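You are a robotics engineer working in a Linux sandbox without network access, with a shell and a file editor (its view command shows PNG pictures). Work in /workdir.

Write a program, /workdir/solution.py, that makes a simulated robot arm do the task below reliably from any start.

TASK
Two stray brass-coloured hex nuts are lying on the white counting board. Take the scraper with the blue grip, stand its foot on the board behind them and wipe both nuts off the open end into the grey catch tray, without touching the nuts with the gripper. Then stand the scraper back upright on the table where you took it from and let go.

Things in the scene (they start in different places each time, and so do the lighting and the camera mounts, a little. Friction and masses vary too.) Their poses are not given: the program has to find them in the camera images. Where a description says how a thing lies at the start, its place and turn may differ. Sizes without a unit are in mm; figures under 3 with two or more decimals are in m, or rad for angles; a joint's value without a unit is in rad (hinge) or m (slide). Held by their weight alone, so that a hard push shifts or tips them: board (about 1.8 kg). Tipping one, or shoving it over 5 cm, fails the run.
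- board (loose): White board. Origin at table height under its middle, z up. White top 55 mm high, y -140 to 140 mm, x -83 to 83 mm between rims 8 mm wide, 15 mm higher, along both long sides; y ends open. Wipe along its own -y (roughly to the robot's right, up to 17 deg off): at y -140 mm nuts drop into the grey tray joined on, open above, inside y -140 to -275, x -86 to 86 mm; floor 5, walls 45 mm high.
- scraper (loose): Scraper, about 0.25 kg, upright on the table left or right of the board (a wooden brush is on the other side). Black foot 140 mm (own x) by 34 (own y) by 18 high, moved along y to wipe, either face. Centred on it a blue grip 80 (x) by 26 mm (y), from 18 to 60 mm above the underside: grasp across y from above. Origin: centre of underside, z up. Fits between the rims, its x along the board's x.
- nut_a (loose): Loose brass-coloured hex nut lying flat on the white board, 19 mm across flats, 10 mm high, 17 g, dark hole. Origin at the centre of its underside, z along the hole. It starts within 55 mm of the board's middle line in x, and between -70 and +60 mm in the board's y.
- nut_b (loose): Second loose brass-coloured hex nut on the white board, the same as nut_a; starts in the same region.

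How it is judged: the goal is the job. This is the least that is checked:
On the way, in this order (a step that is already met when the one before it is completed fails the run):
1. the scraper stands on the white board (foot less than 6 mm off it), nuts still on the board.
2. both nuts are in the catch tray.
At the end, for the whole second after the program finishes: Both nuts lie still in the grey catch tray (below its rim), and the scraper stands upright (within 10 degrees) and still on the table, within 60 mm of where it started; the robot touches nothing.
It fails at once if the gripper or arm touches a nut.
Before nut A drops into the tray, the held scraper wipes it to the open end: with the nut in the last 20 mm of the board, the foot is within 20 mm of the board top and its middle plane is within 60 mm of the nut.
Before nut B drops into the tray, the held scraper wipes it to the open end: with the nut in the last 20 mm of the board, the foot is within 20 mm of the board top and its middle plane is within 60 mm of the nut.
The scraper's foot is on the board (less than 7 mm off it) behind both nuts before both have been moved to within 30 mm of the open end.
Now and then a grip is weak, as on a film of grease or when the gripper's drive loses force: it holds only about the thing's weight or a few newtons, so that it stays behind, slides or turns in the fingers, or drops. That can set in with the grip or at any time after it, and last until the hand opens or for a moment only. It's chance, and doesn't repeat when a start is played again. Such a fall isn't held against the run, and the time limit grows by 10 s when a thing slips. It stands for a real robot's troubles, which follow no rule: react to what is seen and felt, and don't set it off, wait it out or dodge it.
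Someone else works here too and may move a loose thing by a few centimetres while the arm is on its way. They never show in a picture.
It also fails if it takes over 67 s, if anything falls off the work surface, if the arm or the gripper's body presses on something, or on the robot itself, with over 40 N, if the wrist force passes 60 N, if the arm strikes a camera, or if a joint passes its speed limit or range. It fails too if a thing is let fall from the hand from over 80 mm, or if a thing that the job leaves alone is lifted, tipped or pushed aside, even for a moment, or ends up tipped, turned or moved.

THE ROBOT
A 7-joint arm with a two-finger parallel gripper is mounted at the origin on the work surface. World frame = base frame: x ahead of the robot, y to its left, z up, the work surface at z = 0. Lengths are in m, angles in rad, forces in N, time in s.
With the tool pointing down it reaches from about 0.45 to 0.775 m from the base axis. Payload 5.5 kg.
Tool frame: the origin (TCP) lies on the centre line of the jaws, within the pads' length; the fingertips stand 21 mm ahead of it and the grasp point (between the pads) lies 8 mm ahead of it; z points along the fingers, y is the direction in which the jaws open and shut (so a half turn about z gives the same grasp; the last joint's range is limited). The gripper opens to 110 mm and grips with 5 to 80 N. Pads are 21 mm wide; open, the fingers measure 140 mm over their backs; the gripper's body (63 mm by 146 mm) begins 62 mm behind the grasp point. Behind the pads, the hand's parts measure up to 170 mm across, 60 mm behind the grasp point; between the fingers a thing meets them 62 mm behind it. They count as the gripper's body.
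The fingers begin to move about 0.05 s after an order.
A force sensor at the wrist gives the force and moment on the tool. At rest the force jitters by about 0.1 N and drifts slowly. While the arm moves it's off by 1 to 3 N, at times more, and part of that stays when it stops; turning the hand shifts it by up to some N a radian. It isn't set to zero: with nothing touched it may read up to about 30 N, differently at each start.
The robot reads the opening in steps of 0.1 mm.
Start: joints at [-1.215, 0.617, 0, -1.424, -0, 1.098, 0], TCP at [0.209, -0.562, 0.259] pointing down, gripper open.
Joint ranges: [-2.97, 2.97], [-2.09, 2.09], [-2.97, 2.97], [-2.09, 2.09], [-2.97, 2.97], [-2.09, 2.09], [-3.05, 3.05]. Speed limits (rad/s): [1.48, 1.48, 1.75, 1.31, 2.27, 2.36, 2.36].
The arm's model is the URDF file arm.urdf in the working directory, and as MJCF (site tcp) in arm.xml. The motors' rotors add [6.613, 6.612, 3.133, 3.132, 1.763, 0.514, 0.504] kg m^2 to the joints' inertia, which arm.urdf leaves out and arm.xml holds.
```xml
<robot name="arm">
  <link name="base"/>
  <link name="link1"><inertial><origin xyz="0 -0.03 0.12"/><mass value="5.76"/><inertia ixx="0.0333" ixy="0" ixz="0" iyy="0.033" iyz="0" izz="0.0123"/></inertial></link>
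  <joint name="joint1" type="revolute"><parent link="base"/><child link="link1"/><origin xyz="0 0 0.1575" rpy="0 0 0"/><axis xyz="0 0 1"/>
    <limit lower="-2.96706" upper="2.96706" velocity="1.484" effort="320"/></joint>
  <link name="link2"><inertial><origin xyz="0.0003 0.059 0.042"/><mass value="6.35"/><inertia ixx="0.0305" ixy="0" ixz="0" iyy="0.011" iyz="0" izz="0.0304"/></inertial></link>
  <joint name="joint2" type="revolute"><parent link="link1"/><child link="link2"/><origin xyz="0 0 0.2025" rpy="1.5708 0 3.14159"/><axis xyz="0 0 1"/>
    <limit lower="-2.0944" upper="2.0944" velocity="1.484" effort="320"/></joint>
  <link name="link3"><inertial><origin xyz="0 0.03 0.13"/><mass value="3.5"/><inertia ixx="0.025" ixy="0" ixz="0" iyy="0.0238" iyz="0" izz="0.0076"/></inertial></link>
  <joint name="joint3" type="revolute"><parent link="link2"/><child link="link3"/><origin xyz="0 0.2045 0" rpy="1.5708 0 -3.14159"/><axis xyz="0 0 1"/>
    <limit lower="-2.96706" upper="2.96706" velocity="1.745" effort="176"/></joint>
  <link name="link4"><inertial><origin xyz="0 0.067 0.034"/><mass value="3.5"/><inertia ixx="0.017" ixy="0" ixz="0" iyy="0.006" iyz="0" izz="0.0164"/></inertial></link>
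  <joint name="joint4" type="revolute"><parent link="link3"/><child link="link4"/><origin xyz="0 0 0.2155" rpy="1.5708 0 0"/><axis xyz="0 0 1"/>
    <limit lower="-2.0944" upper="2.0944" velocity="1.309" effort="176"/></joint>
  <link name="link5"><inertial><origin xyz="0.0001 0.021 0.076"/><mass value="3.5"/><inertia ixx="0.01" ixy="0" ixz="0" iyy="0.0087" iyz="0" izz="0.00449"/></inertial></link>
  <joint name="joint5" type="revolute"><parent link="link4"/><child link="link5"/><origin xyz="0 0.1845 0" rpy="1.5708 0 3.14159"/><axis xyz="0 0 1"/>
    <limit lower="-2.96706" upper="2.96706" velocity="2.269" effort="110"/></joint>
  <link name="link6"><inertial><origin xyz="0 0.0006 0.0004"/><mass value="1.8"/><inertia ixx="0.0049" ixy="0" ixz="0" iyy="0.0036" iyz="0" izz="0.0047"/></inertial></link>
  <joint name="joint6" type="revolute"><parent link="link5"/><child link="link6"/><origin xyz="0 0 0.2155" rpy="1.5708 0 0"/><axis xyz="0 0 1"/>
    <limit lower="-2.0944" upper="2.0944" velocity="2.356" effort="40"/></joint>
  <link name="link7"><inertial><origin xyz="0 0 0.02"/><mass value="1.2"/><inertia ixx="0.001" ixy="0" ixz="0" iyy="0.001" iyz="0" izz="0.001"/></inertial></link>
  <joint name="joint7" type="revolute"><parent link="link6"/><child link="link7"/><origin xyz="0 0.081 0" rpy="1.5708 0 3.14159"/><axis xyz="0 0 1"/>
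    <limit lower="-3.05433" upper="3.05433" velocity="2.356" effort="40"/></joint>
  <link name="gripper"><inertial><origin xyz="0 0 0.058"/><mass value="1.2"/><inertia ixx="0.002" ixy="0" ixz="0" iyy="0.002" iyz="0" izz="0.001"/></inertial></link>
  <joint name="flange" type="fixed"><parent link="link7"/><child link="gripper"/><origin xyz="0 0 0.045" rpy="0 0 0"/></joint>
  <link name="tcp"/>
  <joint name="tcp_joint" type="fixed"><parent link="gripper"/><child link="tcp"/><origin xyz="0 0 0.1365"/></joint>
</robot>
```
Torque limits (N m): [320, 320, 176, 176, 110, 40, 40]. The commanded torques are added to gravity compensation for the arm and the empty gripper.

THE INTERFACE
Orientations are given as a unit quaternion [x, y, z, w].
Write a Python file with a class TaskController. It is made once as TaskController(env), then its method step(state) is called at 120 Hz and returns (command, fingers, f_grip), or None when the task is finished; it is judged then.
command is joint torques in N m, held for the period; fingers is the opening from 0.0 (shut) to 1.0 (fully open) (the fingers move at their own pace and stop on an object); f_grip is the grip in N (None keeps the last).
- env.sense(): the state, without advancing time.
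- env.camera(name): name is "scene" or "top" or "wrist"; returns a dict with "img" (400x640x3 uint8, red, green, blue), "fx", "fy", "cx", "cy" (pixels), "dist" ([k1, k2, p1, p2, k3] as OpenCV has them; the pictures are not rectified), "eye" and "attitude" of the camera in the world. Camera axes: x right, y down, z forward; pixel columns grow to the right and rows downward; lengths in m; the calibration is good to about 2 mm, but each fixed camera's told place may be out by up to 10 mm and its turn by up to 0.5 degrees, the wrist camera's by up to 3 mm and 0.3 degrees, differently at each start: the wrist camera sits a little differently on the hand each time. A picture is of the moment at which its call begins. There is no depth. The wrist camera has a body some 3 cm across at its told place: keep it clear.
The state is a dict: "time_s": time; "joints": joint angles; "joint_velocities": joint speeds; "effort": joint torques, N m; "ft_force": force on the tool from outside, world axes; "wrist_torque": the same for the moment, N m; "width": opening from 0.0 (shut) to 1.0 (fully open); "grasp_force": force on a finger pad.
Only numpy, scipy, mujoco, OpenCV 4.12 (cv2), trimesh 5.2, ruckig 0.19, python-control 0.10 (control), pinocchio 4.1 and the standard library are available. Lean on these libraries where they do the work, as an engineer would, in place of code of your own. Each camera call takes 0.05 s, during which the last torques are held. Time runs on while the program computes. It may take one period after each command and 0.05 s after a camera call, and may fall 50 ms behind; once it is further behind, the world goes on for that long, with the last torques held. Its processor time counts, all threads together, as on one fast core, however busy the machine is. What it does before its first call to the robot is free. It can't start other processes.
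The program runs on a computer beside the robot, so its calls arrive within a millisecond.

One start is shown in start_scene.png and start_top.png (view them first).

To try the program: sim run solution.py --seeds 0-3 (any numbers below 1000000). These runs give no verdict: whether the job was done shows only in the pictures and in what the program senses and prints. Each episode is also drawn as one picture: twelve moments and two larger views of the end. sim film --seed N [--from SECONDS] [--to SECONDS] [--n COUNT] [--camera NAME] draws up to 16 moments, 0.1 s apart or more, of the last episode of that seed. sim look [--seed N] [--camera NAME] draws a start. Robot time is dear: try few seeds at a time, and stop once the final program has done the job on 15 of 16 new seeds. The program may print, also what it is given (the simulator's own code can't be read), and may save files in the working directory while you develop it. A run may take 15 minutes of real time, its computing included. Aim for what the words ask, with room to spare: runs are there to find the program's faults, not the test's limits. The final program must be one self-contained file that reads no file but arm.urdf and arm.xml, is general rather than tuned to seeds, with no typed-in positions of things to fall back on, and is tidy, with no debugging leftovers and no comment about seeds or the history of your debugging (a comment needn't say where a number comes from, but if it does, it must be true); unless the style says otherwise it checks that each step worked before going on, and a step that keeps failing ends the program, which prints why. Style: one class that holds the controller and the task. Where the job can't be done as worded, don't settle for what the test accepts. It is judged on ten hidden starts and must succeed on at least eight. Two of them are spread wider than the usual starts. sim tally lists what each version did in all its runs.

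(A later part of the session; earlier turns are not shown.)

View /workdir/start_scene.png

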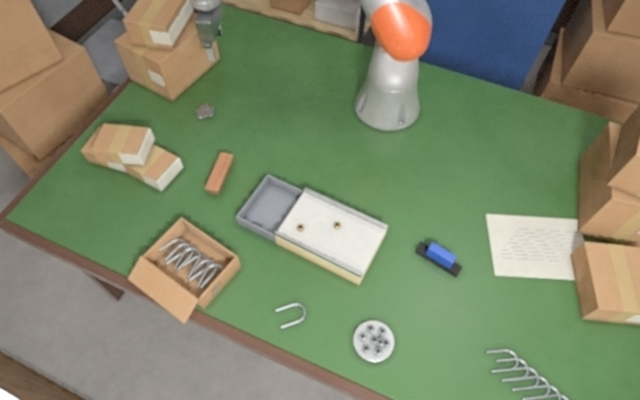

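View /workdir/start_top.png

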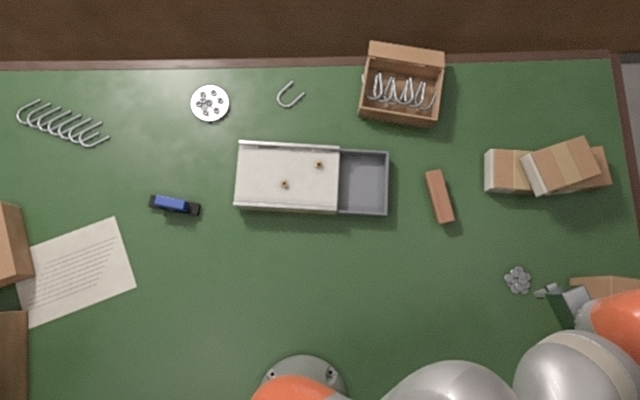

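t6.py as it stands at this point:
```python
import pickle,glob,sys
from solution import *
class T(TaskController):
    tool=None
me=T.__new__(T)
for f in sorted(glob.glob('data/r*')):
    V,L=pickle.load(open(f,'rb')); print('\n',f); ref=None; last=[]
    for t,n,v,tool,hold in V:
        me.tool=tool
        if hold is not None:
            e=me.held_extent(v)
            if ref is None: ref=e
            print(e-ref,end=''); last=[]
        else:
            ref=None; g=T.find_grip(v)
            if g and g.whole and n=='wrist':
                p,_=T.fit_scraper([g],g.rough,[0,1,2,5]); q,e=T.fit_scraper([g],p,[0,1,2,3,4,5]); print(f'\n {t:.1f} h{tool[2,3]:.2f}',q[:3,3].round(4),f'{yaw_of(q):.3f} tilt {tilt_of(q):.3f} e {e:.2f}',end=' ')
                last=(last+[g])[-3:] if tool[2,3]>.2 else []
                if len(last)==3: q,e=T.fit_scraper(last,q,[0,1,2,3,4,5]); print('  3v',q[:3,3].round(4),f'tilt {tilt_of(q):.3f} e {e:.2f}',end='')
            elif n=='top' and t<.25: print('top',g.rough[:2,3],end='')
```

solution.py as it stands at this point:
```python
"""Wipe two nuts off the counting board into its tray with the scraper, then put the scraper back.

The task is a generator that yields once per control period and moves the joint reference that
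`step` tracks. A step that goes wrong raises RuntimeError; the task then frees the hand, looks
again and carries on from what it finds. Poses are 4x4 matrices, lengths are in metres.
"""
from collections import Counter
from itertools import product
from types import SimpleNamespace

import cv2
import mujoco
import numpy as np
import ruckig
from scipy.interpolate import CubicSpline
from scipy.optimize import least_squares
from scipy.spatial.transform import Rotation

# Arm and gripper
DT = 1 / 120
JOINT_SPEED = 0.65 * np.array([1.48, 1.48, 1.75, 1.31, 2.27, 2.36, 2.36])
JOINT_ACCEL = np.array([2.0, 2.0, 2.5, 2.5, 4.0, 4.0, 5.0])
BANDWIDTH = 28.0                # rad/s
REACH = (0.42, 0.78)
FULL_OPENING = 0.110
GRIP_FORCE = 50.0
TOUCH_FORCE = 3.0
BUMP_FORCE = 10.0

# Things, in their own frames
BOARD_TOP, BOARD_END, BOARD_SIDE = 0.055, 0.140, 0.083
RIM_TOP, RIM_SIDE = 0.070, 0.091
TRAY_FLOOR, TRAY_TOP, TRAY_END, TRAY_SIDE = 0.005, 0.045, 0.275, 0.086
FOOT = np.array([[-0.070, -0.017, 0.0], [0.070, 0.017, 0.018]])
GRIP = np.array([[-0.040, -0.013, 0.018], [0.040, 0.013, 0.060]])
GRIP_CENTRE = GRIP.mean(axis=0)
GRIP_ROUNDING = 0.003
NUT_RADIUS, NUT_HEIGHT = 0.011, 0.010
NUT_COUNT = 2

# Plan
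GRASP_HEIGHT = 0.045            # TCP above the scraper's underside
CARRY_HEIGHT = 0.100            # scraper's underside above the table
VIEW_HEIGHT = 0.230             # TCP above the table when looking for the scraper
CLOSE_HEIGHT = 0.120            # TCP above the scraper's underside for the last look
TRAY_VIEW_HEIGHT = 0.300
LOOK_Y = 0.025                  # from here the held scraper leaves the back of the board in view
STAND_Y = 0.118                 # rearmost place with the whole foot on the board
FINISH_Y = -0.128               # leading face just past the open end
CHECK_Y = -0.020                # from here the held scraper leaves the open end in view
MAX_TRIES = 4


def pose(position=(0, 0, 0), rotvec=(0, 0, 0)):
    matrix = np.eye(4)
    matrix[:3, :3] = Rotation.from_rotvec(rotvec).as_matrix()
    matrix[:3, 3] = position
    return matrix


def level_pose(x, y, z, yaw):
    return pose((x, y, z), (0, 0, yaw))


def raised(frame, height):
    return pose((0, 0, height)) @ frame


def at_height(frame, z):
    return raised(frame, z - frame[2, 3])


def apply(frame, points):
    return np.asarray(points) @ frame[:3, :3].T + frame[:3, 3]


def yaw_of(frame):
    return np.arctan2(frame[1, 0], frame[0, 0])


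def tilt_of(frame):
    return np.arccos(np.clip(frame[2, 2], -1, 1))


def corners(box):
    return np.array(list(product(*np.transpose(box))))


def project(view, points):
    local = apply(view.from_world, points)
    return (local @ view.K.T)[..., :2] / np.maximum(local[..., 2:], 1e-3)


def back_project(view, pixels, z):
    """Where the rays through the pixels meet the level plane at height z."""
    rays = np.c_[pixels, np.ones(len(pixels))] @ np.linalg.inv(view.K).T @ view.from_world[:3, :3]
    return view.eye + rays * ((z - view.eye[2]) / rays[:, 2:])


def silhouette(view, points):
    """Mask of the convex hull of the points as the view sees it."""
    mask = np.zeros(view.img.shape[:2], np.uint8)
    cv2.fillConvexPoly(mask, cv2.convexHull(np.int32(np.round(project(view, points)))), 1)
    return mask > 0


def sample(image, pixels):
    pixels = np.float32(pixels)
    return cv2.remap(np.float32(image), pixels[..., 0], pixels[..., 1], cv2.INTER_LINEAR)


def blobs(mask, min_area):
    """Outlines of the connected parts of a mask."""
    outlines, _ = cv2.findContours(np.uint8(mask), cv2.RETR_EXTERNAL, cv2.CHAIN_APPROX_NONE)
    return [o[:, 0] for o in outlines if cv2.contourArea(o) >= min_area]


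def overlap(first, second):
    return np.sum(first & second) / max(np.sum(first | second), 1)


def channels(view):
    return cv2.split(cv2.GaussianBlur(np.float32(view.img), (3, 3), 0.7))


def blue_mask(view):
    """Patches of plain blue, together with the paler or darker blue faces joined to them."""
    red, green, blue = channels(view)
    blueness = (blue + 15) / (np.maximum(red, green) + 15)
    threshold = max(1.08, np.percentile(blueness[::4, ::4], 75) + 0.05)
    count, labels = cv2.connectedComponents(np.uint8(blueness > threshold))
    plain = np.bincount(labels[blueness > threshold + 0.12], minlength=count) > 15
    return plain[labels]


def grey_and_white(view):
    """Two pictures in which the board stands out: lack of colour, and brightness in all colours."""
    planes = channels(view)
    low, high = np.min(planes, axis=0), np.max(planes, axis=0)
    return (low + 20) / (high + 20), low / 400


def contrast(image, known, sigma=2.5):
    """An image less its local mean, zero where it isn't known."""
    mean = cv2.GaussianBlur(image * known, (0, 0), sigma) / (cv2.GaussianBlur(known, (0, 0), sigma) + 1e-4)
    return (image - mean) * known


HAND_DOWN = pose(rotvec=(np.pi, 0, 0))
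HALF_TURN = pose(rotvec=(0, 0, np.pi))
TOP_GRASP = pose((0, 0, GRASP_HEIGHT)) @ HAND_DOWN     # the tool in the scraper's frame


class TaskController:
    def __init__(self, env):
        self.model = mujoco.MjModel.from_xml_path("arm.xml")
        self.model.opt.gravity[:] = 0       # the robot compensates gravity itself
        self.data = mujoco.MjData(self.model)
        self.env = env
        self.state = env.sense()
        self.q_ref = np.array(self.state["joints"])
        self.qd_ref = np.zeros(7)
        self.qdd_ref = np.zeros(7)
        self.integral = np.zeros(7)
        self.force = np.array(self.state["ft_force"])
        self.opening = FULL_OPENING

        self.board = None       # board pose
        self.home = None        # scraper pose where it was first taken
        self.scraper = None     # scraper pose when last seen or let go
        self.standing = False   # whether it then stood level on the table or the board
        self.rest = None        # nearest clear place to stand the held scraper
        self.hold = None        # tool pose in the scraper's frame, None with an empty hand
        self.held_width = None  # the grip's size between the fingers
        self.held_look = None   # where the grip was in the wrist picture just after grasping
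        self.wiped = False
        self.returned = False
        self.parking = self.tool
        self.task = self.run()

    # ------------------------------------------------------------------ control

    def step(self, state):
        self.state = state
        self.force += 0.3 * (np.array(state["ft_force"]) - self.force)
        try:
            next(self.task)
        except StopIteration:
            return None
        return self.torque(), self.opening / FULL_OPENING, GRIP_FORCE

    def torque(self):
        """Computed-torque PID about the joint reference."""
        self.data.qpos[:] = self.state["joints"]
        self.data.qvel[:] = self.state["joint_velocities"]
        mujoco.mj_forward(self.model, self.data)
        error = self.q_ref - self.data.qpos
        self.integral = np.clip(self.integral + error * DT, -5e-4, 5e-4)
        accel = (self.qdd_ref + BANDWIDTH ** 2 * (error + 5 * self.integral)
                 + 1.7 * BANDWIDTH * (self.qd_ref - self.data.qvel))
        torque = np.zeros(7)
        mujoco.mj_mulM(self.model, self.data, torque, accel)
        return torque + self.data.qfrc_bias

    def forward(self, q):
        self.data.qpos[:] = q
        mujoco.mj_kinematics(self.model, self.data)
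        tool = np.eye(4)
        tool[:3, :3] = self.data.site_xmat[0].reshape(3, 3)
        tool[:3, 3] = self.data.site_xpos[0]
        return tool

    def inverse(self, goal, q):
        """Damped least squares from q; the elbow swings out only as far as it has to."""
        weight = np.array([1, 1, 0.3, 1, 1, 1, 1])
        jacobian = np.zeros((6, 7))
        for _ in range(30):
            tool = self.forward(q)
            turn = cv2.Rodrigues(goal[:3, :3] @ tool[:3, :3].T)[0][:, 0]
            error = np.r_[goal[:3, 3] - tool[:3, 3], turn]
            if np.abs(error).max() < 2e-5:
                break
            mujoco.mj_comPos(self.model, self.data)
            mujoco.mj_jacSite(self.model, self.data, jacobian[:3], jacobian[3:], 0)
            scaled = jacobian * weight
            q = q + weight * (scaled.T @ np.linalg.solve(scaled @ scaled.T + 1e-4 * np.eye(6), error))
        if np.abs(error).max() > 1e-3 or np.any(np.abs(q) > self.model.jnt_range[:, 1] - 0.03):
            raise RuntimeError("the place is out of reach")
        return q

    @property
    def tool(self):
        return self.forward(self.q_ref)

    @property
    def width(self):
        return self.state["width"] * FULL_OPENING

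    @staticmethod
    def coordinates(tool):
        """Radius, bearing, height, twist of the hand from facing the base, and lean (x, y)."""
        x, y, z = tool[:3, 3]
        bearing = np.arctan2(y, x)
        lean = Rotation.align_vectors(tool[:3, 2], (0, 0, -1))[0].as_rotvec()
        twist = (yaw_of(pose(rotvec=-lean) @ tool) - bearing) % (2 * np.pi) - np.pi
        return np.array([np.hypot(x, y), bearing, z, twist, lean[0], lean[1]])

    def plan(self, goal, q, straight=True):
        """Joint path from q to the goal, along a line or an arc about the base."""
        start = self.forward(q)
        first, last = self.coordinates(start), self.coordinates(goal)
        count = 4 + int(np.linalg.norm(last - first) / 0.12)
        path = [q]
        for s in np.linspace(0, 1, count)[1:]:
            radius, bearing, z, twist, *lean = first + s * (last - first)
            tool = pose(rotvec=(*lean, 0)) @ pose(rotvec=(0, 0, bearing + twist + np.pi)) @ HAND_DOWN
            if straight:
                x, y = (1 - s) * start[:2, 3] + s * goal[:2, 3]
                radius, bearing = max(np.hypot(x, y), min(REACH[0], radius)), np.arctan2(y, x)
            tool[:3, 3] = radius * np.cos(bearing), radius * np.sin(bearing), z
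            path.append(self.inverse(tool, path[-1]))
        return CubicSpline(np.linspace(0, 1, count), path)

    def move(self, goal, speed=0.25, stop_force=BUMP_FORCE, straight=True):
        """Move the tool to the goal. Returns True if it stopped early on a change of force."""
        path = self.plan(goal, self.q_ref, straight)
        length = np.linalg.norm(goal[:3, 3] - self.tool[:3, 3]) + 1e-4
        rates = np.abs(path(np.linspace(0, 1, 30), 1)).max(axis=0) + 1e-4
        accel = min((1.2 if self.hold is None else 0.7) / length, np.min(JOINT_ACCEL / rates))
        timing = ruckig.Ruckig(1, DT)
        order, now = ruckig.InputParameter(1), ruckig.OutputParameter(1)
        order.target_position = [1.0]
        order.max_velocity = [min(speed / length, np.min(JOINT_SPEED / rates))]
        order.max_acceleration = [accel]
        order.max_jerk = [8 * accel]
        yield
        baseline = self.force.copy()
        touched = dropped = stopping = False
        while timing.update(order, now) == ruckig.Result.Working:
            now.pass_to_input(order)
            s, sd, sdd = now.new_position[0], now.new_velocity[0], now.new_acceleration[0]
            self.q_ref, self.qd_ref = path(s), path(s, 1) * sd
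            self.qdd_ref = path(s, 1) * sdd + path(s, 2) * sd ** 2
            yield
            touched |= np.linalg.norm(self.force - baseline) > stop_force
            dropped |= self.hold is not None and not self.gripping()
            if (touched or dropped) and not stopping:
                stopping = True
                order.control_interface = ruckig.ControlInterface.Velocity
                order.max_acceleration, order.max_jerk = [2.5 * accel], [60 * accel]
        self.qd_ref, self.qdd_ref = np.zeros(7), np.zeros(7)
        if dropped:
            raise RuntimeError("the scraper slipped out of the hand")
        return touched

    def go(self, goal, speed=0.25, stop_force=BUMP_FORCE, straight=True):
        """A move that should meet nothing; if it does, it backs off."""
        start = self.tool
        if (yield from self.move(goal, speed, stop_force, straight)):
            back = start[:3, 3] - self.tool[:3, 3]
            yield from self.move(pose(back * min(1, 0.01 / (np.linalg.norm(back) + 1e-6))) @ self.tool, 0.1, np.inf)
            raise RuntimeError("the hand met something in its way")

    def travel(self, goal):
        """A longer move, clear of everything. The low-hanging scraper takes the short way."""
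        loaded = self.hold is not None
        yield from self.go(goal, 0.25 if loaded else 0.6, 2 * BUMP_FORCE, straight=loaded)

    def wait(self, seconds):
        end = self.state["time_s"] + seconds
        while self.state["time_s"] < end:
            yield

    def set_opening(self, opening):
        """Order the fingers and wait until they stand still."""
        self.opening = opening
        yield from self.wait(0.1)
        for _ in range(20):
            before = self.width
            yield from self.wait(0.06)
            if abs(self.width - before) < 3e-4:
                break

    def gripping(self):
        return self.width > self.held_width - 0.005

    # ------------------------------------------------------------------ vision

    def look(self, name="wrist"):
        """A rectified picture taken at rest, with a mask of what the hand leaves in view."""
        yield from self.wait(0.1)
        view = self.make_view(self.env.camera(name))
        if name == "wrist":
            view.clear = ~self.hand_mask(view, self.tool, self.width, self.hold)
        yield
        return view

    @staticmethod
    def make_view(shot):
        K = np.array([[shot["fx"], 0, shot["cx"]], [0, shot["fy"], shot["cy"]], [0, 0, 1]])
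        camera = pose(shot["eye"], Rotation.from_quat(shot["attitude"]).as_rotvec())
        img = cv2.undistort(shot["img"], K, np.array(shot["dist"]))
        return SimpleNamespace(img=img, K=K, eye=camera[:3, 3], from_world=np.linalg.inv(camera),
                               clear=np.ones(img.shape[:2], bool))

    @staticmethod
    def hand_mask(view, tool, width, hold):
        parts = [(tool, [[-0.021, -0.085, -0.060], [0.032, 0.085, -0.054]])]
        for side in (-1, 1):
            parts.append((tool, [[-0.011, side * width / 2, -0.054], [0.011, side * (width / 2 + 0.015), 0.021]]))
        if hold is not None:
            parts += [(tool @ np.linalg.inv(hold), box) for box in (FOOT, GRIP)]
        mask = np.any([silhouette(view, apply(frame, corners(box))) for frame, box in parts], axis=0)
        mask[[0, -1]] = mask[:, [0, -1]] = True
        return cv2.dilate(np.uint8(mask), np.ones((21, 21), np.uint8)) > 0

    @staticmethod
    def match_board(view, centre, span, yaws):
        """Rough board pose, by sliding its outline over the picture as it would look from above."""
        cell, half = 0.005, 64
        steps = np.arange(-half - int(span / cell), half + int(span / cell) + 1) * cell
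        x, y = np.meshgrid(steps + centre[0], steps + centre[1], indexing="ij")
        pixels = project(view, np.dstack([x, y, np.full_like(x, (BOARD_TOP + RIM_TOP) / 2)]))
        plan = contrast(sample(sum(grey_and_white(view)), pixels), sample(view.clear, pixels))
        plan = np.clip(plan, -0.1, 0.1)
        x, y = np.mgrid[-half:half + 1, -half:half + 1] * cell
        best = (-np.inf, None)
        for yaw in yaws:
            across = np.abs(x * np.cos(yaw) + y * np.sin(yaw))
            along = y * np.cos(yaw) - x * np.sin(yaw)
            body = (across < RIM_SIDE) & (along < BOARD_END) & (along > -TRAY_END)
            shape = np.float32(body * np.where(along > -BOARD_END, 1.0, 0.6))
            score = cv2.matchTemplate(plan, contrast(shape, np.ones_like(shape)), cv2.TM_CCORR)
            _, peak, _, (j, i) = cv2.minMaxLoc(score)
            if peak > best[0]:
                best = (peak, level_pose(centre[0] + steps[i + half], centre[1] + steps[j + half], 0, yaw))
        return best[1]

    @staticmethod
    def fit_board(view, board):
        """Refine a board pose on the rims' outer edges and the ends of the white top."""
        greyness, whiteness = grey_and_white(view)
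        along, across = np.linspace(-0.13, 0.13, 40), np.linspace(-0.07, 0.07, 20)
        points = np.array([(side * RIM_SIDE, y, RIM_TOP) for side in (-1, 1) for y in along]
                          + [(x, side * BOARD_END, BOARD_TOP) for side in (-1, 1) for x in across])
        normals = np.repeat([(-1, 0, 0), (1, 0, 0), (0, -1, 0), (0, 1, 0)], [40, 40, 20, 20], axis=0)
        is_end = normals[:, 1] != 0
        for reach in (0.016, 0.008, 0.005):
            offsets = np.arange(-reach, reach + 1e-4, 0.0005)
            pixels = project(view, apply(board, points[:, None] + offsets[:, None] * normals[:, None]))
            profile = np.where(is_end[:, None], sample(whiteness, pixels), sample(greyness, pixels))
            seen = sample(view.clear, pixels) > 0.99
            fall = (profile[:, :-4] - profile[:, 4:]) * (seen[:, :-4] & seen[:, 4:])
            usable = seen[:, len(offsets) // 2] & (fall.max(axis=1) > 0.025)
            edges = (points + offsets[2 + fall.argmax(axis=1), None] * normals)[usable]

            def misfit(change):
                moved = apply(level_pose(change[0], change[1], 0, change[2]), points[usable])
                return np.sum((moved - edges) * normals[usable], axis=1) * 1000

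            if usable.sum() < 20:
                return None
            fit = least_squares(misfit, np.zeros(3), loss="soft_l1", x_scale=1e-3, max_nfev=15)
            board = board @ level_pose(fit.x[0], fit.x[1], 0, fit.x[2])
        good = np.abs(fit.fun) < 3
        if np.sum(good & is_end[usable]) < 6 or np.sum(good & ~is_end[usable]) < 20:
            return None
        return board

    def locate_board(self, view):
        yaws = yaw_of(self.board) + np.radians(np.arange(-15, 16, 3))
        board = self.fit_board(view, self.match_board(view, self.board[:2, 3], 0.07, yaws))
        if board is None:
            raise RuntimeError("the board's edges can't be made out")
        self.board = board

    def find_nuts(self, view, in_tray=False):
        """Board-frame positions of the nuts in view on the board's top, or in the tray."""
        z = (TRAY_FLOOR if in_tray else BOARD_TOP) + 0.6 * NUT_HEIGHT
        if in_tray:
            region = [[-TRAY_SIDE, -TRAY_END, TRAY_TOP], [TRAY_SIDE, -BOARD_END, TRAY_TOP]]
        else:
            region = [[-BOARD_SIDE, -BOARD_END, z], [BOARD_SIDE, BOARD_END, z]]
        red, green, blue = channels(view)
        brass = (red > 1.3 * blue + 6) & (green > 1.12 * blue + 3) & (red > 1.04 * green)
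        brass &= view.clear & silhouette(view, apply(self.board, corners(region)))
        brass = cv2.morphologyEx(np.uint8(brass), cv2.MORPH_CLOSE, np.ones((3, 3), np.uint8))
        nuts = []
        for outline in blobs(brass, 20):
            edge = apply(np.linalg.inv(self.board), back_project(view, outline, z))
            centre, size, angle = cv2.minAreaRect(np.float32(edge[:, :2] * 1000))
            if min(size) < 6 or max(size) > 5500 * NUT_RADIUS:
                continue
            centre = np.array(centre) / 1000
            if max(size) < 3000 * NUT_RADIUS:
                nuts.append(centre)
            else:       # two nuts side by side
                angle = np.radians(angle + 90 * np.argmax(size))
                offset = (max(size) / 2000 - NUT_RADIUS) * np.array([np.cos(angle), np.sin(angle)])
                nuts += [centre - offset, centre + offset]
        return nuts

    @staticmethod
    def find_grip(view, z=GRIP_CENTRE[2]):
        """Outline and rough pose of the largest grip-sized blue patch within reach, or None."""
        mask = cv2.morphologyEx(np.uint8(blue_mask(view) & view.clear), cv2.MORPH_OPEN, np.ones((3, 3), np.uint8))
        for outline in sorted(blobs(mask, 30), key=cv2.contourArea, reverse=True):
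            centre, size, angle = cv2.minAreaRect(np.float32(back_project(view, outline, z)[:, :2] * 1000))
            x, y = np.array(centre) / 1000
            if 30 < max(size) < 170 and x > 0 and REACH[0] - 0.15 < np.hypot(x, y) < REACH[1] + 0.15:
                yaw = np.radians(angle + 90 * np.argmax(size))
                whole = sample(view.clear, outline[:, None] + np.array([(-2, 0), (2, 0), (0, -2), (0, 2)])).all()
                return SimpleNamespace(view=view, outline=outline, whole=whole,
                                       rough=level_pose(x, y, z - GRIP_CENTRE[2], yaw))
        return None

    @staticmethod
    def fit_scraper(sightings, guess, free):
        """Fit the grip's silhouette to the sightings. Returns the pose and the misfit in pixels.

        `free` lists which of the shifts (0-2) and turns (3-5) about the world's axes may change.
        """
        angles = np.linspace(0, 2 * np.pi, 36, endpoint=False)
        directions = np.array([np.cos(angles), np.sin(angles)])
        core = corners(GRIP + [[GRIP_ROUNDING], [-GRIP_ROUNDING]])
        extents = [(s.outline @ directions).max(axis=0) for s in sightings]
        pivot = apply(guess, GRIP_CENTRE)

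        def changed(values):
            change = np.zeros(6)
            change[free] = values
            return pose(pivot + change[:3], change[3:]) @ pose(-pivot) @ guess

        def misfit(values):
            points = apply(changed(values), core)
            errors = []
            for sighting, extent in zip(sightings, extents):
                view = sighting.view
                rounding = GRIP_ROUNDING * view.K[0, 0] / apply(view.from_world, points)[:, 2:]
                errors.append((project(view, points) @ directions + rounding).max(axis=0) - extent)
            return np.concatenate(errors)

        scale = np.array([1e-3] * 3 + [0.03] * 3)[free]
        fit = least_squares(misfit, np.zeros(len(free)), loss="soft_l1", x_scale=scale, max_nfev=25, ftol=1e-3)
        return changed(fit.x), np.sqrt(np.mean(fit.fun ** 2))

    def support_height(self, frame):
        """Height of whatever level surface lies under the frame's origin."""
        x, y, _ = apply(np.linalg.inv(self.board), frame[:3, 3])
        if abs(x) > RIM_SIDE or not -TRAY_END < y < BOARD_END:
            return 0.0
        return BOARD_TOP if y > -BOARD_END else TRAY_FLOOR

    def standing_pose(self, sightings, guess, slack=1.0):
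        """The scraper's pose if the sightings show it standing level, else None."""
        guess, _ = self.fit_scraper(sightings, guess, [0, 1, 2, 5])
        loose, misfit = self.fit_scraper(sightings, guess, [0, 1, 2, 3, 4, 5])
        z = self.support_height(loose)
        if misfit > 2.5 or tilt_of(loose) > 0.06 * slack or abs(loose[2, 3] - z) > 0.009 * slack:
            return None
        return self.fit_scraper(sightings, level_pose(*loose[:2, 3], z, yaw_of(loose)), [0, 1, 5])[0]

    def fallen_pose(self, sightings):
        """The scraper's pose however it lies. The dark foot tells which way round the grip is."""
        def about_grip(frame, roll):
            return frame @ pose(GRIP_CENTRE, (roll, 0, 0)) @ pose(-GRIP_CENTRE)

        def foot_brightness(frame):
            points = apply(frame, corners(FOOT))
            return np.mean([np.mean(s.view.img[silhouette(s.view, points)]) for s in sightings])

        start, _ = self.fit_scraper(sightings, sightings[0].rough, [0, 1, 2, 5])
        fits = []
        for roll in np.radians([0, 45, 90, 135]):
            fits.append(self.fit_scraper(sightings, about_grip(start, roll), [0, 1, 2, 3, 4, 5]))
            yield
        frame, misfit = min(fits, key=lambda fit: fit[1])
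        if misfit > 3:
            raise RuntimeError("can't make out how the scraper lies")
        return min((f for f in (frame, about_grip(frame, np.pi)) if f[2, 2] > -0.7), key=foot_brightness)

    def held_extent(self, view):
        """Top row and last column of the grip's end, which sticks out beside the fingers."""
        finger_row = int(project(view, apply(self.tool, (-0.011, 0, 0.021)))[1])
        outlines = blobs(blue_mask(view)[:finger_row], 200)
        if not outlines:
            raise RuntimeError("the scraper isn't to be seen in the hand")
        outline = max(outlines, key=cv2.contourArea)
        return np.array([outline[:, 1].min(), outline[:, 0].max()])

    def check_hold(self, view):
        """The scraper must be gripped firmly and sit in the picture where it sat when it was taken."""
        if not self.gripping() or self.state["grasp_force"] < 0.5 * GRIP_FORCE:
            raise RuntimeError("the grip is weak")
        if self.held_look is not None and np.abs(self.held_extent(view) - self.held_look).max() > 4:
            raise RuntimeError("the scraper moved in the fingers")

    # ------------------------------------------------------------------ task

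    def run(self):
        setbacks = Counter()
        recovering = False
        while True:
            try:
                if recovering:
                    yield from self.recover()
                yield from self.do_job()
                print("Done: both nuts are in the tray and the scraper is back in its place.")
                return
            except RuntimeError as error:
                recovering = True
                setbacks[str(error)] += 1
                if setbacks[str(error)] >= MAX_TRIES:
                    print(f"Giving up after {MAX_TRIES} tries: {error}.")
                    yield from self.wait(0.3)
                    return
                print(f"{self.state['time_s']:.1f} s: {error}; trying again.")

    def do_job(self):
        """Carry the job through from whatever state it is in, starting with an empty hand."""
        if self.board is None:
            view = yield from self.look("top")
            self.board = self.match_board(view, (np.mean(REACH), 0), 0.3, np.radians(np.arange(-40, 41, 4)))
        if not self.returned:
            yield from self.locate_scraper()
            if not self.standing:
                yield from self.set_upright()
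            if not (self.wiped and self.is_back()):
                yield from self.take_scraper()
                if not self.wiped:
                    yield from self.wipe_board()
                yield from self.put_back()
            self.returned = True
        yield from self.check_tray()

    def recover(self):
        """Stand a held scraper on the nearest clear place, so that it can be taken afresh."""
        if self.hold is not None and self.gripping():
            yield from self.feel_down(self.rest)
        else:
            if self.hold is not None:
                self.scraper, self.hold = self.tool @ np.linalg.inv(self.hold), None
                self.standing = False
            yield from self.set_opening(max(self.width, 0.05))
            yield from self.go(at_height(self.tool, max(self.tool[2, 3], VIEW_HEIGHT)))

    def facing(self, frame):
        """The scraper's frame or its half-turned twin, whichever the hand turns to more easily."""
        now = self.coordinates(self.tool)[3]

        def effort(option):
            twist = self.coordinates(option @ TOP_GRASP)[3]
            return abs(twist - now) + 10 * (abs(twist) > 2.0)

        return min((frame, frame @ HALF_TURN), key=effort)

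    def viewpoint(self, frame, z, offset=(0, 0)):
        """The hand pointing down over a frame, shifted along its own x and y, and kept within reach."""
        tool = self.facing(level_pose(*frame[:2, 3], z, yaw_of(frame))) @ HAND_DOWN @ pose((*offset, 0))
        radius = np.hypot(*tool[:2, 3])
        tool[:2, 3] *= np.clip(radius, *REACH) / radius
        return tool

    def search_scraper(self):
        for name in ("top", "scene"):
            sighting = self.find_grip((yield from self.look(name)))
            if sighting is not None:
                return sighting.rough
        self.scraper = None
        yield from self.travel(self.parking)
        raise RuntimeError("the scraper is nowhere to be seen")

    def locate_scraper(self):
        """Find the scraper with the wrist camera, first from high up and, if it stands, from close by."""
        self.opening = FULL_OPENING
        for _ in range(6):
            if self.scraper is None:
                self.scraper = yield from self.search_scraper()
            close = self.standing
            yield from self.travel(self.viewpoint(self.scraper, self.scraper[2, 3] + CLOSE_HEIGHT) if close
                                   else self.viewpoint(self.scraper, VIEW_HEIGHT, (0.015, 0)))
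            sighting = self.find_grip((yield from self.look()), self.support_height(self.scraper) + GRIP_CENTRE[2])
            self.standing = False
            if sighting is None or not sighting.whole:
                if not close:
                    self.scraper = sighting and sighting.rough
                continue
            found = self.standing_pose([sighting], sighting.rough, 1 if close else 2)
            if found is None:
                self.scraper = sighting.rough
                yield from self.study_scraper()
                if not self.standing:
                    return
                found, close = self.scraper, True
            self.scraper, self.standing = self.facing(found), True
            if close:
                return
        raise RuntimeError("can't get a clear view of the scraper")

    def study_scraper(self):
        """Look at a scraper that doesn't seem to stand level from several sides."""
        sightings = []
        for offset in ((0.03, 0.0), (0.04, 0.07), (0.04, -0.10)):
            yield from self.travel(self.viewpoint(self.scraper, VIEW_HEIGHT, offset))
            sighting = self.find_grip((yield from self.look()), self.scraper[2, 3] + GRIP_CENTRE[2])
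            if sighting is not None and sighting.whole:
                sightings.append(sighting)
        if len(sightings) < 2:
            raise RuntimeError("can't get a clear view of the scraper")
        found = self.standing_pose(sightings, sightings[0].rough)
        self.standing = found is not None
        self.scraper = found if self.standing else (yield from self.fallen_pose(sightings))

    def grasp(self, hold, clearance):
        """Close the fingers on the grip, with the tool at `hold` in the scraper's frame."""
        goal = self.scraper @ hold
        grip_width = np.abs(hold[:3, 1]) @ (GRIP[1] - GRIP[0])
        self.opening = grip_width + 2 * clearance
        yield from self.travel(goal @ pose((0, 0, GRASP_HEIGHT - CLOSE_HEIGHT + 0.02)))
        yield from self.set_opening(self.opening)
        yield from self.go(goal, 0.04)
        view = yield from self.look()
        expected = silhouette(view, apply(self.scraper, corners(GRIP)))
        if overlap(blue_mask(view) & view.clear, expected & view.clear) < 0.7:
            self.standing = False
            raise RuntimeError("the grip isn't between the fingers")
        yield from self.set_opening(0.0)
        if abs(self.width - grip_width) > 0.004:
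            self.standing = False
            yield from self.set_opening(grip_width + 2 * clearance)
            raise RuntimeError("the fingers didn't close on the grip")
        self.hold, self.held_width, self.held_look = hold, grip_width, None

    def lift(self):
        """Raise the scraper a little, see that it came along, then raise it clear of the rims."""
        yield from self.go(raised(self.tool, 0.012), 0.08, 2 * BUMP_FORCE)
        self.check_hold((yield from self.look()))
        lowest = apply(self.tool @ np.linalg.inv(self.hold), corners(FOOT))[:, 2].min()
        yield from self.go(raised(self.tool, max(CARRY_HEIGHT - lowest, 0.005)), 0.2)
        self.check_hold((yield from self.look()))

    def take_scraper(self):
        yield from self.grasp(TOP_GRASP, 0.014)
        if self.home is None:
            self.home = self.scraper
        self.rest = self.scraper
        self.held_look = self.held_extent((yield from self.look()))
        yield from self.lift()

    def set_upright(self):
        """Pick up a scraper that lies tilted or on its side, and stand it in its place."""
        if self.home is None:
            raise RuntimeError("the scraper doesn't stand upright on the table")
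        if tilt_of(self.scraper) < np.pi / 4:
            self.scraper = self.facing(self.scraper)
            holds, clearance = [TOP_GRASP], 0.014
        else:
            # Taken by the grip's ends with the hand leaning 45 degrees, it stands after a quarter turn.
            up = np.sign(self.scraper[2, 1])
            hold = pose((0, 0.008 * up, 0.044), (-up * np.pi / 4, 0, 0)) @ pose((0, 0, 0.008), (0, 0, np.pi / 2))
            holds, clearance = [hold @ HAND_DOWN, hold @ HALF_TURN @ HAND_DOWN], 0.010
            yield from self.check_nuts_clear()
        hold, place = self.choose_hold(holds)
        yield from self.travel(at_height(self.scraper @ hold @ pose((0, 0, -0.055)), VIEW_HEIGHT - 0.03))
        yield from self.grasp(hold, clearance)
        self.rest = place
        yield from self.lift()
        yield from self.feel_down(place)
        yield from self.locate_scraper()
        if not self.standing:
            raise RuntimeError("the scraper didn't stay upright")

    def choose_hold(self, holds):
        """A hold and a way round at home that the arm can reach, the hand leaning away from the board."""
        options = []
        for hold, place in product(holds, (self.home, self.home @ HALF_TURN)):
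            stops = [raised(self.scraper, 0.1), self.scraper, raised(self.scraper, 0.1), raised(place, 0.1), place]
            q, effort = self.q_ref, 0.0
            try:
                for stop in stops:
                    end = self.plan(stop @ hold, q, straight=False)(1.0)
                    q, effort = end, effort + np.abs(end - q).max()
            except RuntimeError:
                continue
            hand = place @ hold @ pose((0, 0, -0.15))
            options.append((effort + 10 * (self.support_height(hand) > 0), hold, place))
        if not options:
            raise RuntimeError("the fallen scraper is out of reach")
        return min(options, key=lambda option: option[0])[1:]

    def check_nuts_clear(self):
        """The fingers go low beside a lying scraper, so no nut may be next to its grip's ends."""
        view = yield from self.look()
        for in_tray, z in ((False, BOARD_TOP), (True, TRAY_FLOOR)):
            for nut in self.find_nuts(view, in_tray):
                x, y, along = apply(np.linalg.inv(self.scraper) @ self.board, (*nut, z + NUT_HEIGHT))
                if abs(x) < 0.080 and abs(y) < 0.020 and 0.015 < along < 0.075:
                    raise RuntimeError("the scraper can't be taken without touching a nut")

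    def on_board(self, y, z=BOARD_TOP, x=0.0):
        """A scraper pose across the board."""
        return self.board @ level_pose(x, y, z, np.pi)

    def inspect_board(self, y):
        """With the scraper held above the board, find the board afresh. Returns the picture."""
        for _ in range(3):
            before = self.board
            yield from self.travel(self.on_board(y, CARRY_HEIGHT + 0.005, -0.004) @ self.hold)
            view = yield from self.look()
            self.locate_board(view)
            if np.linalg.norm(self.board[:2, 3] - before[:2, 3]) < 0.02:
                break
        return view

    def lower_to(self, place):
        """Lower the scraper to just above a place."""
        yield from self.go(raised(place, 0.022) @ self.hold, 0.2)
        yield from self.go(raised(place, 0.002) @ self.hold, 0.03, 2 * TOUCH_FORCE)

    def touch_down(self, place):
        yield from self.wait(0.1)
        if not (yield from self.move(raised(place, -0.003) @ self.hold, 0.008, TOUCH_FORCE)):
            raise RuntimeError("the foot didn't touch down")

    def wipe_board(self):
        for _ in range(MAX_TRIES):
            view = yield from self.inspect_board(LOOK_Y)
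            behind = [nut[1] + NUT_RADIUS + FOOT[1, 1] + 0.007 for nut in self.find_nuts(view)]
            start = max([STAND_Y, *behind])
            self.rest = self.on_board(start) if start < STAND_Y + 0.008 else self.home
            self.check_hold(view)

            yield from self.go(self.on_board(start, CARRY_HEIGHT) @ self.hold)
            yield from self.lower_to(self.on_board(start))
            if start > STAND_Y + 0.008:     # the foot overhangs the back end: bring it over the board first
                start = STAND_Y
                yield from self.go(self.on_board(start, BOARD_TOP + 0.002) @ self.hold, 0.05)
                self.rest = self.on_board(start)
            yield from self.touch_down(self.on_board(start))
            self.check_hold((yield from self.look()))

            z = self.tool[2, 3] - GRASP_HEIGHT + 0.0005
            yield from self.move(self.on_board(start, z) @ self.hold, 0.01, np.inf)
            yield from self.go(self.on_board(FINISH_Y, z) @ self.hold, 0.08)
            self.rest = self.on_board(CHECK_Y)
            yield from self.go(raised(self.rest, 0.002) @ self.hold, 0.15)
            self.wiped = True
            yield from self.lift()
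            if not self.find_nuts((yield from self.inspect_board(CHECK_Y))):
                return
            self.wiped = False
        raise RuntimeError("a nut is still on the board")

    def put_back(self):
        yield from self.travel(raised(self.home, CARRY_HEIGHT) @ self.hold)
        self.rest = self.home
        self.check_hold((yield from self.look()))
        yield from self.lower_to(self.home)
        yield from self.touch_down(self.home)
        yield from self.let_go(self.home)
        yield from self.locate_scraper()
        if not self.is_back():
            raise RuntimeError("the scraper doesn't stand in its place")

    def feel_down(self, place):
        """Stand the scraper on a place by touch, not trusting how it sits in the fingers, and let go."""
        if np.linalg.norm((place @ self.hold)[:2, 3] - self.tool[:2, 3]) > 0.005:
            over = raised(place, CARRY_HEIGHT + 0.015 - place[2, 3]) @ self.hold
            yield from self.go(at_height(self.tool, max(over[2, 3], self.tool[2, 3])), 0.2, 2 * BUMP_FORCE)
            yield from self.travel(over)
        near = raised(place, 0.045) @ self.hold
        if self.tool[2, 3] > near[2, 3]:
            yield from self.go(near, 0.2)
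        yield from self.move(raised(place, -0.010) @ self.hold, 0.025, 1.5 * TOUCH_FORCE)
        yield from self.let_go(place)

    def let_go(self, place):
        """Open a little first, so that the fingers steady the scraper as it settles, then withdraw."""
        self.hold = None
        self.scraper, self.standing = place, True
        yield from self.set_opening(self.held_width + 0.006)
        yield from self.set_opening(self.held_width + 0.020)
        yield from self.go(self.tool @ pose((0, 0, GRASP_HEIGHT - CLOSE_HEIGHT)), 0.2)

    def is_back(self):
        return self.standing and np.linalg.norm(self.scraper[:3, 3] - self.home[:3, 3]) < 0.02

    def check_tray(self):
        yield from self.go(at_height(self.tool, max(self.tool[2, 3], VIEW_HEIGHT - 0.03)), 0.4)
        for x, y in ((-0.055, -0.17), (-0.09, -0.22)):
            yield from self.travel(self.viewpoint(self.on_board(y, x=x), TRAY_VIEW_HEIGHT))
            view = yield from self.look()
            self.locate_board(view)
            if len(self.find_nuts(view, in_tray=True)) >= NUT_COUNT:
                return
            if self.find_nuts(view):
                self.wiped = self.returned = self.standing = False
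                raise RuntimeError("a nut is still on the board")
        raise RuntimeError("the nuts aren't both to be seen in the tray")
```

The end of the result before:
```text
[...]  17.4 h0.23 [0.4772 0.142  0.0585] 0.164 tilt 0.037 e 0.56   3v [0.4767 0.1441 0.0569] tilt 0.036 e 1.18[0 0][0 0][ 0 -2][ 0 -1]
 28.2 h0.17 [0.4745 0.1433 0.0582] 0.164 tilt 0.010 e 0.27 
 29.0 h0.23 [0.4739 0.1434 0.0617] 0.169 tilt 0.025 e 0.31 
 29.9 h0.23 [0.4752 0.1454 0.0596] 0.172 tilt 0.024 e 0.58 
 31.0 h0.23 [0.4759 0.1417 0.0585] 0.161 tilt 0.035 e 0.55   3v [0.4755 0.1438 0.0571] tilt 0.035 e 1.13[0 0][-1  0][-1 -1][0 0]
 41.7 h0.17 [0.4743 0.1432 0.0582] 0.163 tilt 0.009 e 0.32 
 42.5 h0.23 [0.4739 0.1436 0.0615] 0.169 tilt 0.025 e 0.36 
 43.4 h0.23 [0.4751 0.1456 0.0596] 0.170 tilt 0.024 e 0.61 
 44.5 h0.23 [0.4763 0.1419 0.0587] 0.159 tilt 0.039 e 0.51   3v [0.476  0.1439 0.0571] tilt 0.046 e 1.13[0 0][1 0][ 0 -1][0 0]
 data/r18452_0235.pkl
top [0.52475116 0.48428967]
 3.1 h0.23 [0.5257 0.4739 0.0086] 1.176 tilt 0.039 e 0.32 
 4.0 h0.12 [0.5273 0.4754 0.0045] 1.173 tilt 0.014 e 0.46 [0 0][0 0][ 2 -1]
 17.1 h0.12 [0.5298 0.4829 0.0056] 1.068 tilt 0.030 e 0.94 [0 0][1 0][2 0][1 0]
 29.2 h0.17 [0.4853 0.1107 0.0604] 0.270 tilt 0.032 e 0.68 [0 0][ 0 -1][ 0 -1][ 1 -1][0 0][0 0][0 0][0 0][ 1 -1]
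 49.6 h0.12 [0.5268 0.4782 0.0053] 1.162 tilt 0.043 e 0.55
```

```bash
cd /workdir; python - <<'E'
s=open('solution.py').read()
s=s.replace("(s.outline @ directions).max(axis=0) for s in sightings]","(s.outline @ directions).max(axis=0) - MASK_BLEED for s in sightings]")
s=s.replace("NUT_COUNT = 2\n","NUT_COUNT = 2\nMASK_BLEED = 0.6                # pixels by which blur widens the grip's mask\n")
s=s.replace("""        if misfit > 2.5 or tilt_of(loose) > 0.06 * slack or""","""        max_tilt = 0.065 if z else 0.11     # off the table, the foot may rest on a nut or a rim
        if misfit > 2.5 or tilt_of(loose) > max_tilt * slack or""")
s=s.replace("self.held_look).max() > 4","self.held_look).max() > 5").replace("if misfit > 3:","if misfit > 4:")
open('solution.py','w').write(s)
s=open('faults.txt').read()
s=s.replace("""raised(s.scraper,.03)@pose((0,0,0),(TIP,0,0))@s.hold)
            s.opening=.09; yield from s.wait(.6);""","""raised(s.scraper,.018)@pose((0,0,0),(TIP,0,0))@s.hold)
            s.opening=.045; s.hold=None; s.standing=False; yield from s.wait(.4); yield from s.go(s.tool@pose((0,0,-.08)),.1,30);""")
open('faults.txt','w').write(s)
E
python t6.py | grep -E 'h0.1' | cut -c1-70
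cat > mk.sh <<'E'
(cat solution.py wrap.txt; echo "COND='$2';DUR=$3;TIP=$4"; cat faults.txt) > $1
E
sh mk.sh fa.py "abs(y)<.06" .4 0; sh mk.sh fb.py "s.wiped and y<-.17" .4 0; sh mk.sh fc.py False 0 0.9; 
sim run fa.py --seeds 6; sim run fb.py --seeds 9; sim run fc.py --seeds 1
```

```text
 2.8 h0.12 [ 0.5753 -0.3228  0.0023] 2.346 tilt 0.038 e 0.40 [0 0][0 0
 25.9 h0.12 [ 0.5749 -0.3232  0.0025] 2.343 tilt 0.032 e 0.45 
 2.4 h0.12 [ 0.4371 -0.5007  0.002 ] 2.934 tilt 0.052 e 0.39 [0 0][1 0
 25.9 h0.12 [ 0.4366 -0.5008  0.0021] 2.928 tilt 0.038 e 0.43 
 3.9 h0.12 [0.5778 0.43   0.002 ] 1.668 tilt 0.063 e 0.54 [0 0][0 0][0
 24.8 h0.12 [0.578  0.4297 0.0022] 1.664 tilt 0.056 e 0.48 
 3.8 h0.12 [ 0.4683  0.3275 -0.    ] 1.160 tilt 0.038 e 0.57 [0 0][0 0
 24.8 h0.12 [ 4.676e-01  3.273e-01 -4.000e-04] 1.154 tilt 0.031 e 0.56
 2.5 h0.12 [ 0.3857 -0.3394  0.0041] 3.100 tilt 0.028 e 0.44 [0 0][-1 
 15.4 h0.18 [0.591  0.0042 0.0678] -0.010 tilt 0.100 e 0.50 
 20.2 h0.17 [0.5908 0.0042 0.0679] -0.008 tilt 0.109 e 0.51 
 24.9 h0.18 [0.5911 0.0039 0.0681] -0.006 tilt 0.102 e 0.46 
 2.4 h0.12 [ 0.3787 -0.4595  0.0023] 2.645 tilt 0.043 e 0.44 [0 0][0 0
 14.6 h0.17 [0.4758 0.1428 0.0572] 0.171 tilt 0.027 e 0.38 
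 28.2 h0.17 [0.474  0.1428 0.0566] 0.165 tilt 0.014 e 0.27 
 41.7 h0.17 [0.4741 0.1428 0.0566] 0.165 tilt 0.019 e 0.31 
 4.0 h0.12 [0.5274 0.4746 0.003 ] 1.175 tilt 0.010 e 0.42 [0 0][0 0][ 
 17.1 h0.12 [0.53   0.4822 0.0041] 1.069 tilt 0.030 e 0.89 [0 0][1 0][
 29.2 h0.17 [0.4847 0.1102 0.0588] 0.270 tilt 0.035 e 0.64 [0 0][ 0 -1
 49.6 h0.12 [0.5269 0.4774 0.0037] 1.164 tilt 0.042 e 0.50 
seed 6: ran (50.81 s)
  peaks (forces smoothed over 0.04 s; joint_speed as a share of its limit): {'wrist_N': 7.36, 'joint_speed': 0.58}
  printed:
    
    1.6 scr n1 [ 0.382  -0.3427  0.0054] yaw 3.097 tilt 0.102 e 0.29; 
    2.5 scr n1 [ 0.3859 -0.3395  0.0038] yaw 3.100 tilt 0.036 e 0.48; ov 0.974; 
    INJECT 8.5
    9.0 s: the scraper slipped out of the hand; trying again.
    
    10.7 scr n1 [0.5913 0.0064 0.0676] yaw -0.018 tilt 0.096 e 0.48; 
    11.5 scr n1 [0.5907 0.0035 0.0677] yaw -0.021 tilt 0.107 e 0.44; 
    14.3 scr n3 [0.5887 0.0044 0.0668] yaw 3.119 tilt 0.143 e 1.22; 
    14.3 scr n3 [0.5887 0.0044 0.0668] yaw 3.119 tilt 0.143 e 1.22; 
    14.3 scr n3 [0.5887 0.0044 0.0668] yaw 3.119 tilt 0.143 e 1.22; 
    14.3 scr n3 [ 0.592  -0.0355  0.0988] yaw 3.099 tilt 1.545 e 5.63; 
    14.3 scr n3 [0.5998 0.0037 0.144 ] yaw 3.119 tilt 2.999 e 1.22; ov 0.956; 
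    25.7 scr n1 [ 0.3863 -0.34    0.0044] yaw 3.099 tilt 0.036 e 0.43; ov 0.974; 
    32.4 board [0.6239 0.0283] -0.071 nuts [[-0.035, -0.067], [0.023, -0.096]] tray []; touch -0.1; 
    41.6 board [0.6241 0.027 ] -0.073 nuts [] tray [[-0.042, -0.203], [0.015, -0.2]]; touch -0.2; 
    47.5 scr n1 [ 0.3858 -0.3402  0.0042] yaw 3.098 tilt 0.032 e 0.38; 
    49.5 board [0.6211 0.028 ] -0.075 nuts [] tray [[-0.036, -0.199], [0.024, -0.201]]; Done: both nuts are in the tray and the scraper is back in its place.
    log 18646_0820
seed 6 drawn, picture: /workdir/pics/film_11_6.png
1 run
seed 9: ran (39.5 s, 0.05 s of it while the program computed)
  peaks (forces smoothed over 0.04 s; joint_speed as a share of its limit): {'wrist_N': 6.08, 'joint_speed': 0.6}
  printed:
    
    1.4 scr n1 [ 0.3774 -0.459   0.0017] yaw 2.645 tilt 0.024 e 0.30; 
    2.4 scr n1 [ 0.3789 -0.4595  0.0021] yaw 2.647 tilt 0.046 e 0.50; ov 0.938; 
    9.3 board [0.494  0.0276] 0.169 nuts [[-0.004, 0.061]] tray []; touch -0.2; 
    18.5 board [0.494  0.0269] 0.171 nuts [] tray [[-0.006, -0.2], [0.028, -0.196]]; 
    INJECT 19.4
    20.1 s: the scraper slipped out of the hand; trying again.
    
    21.8 scr n1 [ 0.4571 -0.1861  0.0424] yaw 2.904 tilt 0.377 e 2.13; 
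    24.9 scr n3 [ 0.4543 -0.1801  0.0437] yaw 2.917 tilt 0.406 e 2.86; 
    24.9 scr n3 [ 0.4543 -0.1801  0.0437] yaw 2.917 tilt 0.406 e 2.86; 
    24.9 scr n3 [ 0.4578 -0.1901  0.0429] yaw 2.912 tilt 0.409 e 3.06; 
    24.9 scr n3 [ 0.4634 -0.2161  0.0794] yaw 2.930 tilt 1.778 e 4.63; 
    24.9 scr n3 [ 0.4677 -0.2047  0.1037] yaw 2.897 tilt 2.347 e 5.89; ov 0.894; 
    36.2 scr n1 [ 0.3798 -0.4606  0.0022] yaw 2.635 tilt 0.038 e 0.50; 
    38.2 board [0.4932 0.027 ] 0.165 nuts [] tray [[0.001, -0.198], [0.031, -0.2]]; Done: both nuts are in the tray and the scraper is back in its place.
    log 18781_0814
seed 9 drawn, picture: /workdir/pics/film_12_9.png
1 run
seed 1: ran (40.33 s)
  peaks (forces smoothed over 0.04 s; joint_speed as a share of its limit): {'wrist_N': 6.69, 'joint_speed': 0.65}
  printed:
    
    3.1 scr n1 [0.5261 0.4735 0.0039] yaw 1.172 tilt 0.022 e 0.26; 
    4.0 scr n1 [0.5283 0.4757 0.0032] yaw 1.178 tilt 0.049 e 0.54; ov 0.965; 11.0 s: tipped by test; trying again.
    
    13.5 scr n1 [0.5267 0.4703 0.0055] yaw 1.174 tilt 0.089 e 0.30; 
    14.4 scr n1 [0.5287 0.4741 0.0032] yaw 1.173 tilt 0.007 e 0.39; ov 0.970; 
    21.1 board [ 0.5148 -0.0052] 0.271 nuts [[-0.035, 0.078], [0.035, -0.082]] tray []; touch -0.1; 
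    30.2 board [ 0.5149 -0.0057] 0.275 nuts [] tray [[-0.042, -0.214]]; touch -0.0; 
    36.5 scr n1 [0.5259 0.4767 0.0035] yaw 1.169 tilt 0.042 e 0.46; 
    39.0 board [ 0.5135 -0.0055] 0.272 nuts [] tray [[-0.037, -0.217], [0.033, -0.217]]; Done: both nuts are in the tray and the scraper is back in its place.
    log 18891_0235
seed 1 drawn, picture: /workdir/pics/film_13_1.png
1 run
```

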